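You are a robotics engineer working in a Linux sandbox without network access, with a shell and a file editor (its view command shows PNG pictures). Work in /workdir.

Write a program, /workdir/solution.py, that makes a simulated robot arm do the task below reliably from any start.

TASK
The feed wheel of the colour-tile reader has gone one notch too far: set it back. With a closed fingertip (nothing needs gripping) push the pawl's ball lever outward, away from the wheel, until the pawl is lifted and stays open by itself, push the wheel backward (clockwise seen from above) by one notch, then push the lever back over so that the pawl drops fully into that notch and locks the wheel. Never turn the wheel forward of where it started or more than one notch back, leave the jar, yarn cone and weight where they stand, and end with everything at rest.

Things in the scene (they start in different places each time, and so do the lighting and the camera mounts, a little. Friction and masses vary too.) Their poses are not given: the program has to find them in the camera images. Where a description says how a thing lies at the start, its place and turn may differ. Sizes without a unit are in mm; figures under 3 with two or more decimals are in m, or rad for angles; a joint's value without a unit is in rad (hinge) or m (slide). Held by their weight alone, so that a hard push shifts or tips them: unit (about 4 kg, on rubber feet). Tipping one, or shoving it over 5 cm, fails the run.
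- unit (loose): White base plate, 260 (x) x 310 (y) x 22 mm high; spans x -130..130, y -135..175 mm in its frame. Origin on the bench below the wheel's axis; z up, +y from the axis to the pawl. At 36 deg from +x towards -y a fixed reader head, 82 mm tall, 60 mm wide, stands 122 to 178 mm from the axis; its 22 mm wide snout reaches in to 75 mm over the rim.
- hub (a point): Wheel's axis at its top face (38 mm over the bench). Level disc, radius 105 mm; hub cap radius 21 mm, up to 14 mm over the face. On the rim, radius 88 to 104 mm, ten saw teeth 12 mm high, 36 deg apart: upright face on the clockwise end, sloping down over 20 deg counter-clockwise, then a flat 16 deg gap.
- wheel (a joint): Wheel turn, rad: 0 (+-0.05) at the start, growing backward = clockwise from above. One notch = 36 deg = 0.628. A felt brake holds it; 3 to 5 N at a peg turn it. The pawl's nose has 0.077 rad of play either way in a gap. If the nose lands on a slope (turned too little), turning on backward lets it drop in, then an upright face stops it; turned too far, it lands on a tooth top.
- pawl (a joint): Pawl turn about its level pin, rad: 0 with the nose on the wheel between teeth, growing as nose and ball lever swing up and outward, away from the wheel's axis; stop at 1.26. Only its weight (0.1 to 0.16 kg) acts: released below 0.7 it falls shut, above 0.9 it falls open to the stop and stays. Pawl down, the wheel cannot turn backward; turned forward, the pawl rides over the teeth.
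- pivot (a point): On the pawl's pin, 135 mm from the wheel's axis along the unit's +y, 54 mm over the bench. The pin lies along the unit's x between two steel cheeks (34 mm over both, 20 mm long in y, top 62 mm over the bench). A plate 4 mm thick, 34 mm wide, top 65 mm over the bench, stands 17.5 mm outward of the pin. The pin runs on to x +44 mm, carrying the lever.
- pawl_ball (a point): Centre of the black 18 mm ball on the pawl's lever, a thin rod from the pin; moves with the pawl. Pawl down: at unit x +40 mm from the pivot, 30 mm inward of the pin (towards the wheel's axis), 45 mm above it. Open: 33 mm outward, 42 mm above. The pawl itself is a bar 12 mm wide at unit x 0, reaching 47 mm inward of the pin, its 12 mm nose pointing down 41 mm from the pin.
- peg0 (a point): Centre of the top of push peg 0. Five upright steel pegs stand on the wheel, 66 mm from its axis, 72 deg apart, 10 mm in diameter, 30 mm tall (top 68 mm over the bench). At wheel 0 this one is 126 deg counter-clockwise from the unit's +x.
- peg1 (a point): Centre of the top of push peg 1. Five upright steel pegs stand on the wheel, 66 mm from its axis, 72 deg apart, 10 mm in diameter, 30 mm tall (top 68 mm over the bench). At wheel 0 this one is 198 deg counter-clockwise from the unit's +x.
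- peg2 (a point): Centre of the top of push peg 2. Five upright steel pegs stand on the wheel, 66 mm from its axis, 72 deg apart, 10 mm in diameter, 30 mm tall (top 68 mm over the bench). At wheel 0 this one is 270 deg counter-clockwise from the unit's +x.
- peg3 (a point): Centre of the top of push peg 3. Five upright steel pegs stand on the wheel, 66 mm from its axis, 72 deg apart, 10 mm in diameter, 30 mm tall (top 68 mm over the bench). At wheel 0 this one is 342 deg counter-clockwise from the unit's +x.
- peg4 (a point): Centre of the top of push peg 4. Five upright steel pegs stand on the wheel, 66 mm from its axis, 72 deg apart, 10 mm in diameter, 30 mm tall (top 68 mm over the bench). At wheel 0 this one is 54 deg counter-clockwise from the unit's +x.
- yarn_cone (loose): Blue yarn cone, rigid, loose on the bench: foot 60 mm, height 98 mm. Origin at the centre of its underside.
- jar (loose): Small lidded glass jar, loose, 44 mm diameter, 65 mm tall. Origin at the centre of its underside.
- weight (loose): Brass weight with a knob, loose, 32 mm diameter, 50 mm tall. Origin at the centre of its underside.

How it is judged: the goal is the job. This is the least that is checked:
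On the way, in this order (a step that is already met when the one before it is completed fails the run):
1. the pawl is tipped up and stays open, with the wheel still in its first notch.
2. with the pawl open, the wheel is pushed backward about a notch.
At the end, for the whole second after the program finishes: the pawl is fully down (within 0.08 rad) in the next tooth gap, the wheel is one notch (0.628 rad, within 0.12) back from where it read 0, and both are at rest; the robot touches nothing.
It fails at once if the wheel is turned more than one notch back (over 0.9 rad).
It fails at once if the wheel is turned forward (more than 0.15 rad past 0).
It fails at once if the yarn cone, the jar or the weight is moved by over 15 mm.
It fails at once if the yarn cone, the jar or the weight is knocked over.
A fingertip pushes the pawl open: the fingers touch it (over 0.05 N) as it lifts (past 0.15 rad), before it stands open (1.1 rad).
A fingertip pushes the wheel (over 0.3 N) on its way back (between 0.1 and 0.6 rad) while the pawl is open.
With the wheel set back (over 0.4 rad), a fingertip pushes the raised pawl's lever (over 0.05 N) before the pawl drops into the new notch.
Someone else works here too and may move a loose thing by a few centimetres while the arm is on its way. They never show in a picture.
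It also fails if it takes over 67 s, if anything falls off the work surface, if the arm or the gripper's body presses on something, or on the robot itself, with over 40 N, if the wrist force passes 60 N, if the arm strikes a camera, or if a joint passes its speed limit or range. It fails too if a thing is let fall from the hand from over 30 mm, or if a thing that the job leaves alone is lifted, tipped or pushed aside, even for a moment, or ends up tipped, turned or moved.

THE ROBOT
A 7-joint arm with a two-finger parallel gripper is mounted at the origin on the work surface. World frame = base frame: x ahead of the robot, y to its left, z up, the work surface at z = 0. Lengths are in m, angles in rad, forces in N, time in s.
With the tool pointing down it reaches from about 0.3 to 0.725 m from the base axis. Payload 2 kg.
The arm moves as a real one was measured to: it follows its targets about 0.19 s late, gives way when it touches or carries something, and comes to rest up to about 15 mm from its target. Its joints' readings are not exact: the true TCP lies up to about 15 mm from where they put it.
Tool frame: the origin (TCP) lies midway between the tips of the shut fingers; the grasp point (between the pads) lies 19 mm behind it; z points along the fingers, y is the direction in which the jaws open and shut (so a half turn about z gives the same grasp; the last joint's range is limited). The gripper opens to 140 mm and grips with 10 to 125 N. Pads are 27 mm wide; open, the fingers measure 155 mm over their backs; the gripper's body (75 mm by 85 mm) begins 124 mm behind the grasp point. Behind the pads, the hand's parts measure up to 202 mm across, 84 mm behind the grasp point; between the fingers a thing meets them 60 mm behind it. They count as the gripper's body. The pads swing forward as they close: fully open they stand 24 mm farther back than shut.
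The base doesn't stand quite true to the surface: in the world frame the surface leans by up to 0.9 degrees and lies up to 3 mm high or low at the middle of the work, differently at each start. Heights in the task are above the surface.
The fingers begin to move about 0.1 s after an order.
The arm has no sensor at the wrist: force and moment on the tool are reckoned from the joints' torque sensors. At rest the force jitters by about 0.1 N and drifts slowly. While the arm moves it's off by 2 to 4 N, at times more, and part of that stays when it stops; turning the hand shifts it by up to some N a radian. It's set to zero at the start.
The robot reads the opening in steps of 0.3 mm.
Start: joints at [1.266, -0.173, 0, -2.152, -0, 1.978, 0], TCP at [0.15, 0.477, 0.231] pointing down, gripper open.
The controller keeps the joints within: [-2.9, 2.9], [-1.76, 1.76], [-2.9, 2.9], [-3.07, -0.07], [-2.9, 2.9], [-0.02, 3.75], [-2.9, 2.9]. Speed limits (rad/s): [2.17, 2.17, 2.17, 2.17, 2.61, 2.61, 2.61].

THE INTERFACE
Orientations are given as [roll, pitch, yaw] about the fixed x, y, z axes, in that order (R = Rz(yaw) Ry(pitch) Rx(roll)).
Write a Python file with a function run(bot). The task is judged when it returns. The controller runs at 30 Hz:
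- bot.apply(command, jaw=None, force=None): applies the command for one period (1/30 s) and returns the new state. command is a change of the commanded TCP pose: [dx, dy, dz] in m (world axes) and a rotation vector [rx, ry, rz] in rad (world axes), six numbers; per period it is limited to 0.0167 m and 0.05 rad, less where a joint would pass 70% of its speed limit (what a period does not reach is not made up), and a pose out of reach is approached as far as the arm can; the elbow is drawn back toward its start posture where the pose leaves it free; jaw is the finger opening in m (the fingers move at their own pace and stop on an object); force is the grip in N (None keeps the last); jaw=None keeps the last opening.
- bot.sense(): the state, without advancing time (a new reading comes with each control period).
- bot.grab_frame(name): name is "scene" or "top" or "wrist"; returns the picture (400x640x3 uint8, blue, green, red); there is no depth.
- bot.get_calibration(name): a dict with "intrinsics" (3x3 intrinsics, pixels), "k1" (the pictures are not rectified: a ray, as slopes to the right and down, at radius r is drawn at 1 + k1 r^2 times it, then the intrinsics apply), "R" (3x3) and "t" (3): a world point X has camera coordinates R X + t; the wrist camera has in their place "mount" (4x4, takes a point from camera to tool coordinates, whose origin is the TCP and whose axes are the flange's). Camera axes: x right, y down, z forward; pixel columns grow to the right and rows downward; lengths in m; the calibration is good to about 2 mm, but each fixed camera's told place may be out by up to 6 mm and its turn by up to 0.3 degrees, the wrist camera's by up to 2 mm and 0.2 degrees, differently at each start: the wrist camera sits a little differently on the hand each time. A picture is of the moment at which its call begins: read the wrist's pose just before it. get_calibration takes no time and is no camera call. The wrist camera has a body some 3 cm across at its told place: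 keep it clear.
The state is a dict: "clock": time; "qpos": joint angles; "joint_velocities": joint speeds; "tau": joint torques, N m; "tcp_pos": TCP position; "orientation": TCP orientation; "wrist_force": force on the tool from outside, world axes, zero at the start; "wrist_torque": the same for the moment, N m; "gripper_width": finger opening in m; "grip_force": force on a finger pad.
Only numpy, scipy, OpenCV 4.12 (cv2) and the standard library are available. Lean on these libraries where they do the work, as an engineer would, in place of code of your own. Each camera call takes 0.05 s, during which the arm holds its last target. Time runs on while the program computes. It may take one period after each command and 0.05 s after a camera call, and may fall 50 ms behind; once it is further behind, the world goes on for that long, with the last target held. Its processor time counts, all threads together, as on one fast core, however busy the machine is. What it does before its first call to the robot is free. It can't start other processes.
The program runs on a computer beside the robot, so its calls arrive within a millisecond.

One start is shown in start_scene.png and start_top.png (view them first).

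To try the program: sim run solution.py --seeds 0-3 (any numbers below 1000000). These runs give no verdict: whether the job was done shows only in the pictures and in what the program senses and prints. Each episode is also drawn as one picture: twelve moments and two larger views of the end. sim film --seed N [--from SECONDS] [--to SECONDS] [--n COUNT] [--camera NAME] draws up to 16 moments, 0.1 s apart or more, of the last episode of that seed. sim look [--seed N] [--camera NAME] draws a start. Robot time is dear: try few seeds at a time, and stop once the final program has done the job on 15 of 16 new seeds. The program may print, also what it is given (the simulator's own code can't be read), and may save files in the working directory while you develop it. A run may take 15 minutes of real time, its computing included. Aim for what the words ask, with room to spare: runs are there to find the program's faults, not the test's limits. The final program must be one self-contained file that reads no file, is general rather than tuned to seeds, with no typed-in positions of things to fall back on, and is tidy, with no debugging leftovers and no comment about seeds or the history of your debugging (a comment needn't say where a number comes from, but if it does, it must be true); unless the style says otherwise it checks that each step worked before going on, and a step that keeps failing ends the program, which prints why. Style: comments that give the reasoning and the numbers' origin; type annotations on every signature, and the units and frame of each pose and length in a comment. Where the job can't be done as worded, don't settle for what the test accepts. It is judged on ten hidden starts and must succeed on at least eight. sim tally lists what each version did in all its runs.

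View /workdir/start_scene.png

View /workdir/start_top.png

```bash
cd /workdir; ls -la; sim --help; sim run --help; sim look --help; sim film --help; python3 -c "import cv2,scipy,numpy,sys;print(sys.version,cv2.__version__,scipy.__version__,numpy.__version__)"; nproc
```

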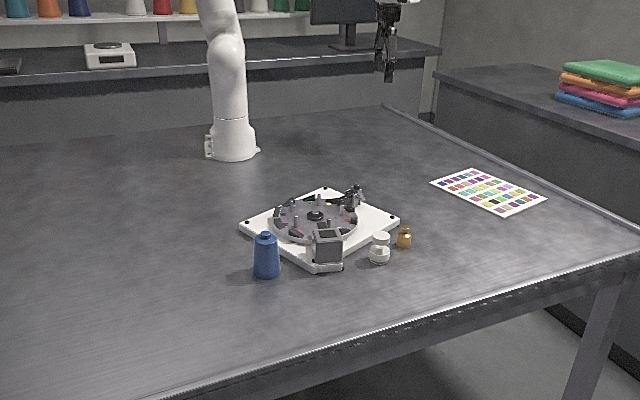

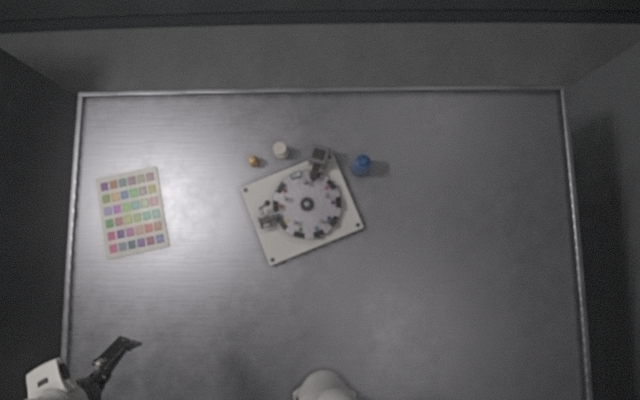

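```text
total 692
drwxr-xr-x  3 agent agent   4096 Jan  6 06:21 .
drwxr-xr-x 23 root  root    4096 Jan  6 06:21 ..
drwxr-xr-x  2 agent agent   4096 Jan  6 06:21 pics
-rw-r--r--  1 agent agent 375842 Jan  1  1970 start_scene.png
-rw-r--r--  1 agent agent 318224 Jan  1  1970 start_top.png
usage: sim [-h] {run,look,film,tally} ...

positional arguments:
  {run,look,film,tally}

options:
  -h, --help            show this help message and exit
usage: sim run [-h] [--seeds SEEDS] [--film] program

positional arguments:
  program

options:
  -h, --help     show this help message and exit
  --seeds SEEDS
  --film
usage: sim look [-h] [--seed SEED] [--camera CAMERA]

options:
  -h, --help       show this help message and exit
  --seed SEED
  --camera CAMERA
usage: sim film [-h] [--seed SEED] [--from START] [--to STOP] [--n N]
                [--camera CAMERA]

options:
  -h, --help       show this help message and exit
  --seed SEED
  --from START
  --to STOP
  --n N
  --camera CAMERA
3.13.15 (main, Aug  5 2026, 12:25:43) [GCC 15.3.0] 4.12.0 1.16.1 2.3.5
4
```

```bash
cd /workdir; for s in 1 2 3 4 5 6; do sim look --seed $s --camera top; sim look --seed $s --camera scene; done; sim look --seed 1 --camera wrist; ls pics; sim tally
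```

```text
picture: /workdir/pics/look_1.png
picture: /workdir/pics/look_2.png
picture: /workdir/pics/look_3.png
picture: /workdir/pics/look_4.png
picture: /workdir/pics/look_5.png
picture: /workdir/pics/look_6.png
picture: /workdir/pics/look_7.png
picture: /workdir/pics/look_8.png
picture: /workdir/pics/look_9.png
picture: /workdir/pics/look_10.png
picture: /workdir/pics/look_11.png
picture: /workdir/pics/look_12.png
picture: /workdir/pics/look_13.png
look_1.png
look_10.png
look_11.png
look_12.png
look_13.png
look_2.png
look_3.png
look_4.png
look_5.png
look_6.png
look_7.png
look_8.png
look_9.png
no runs yet
```

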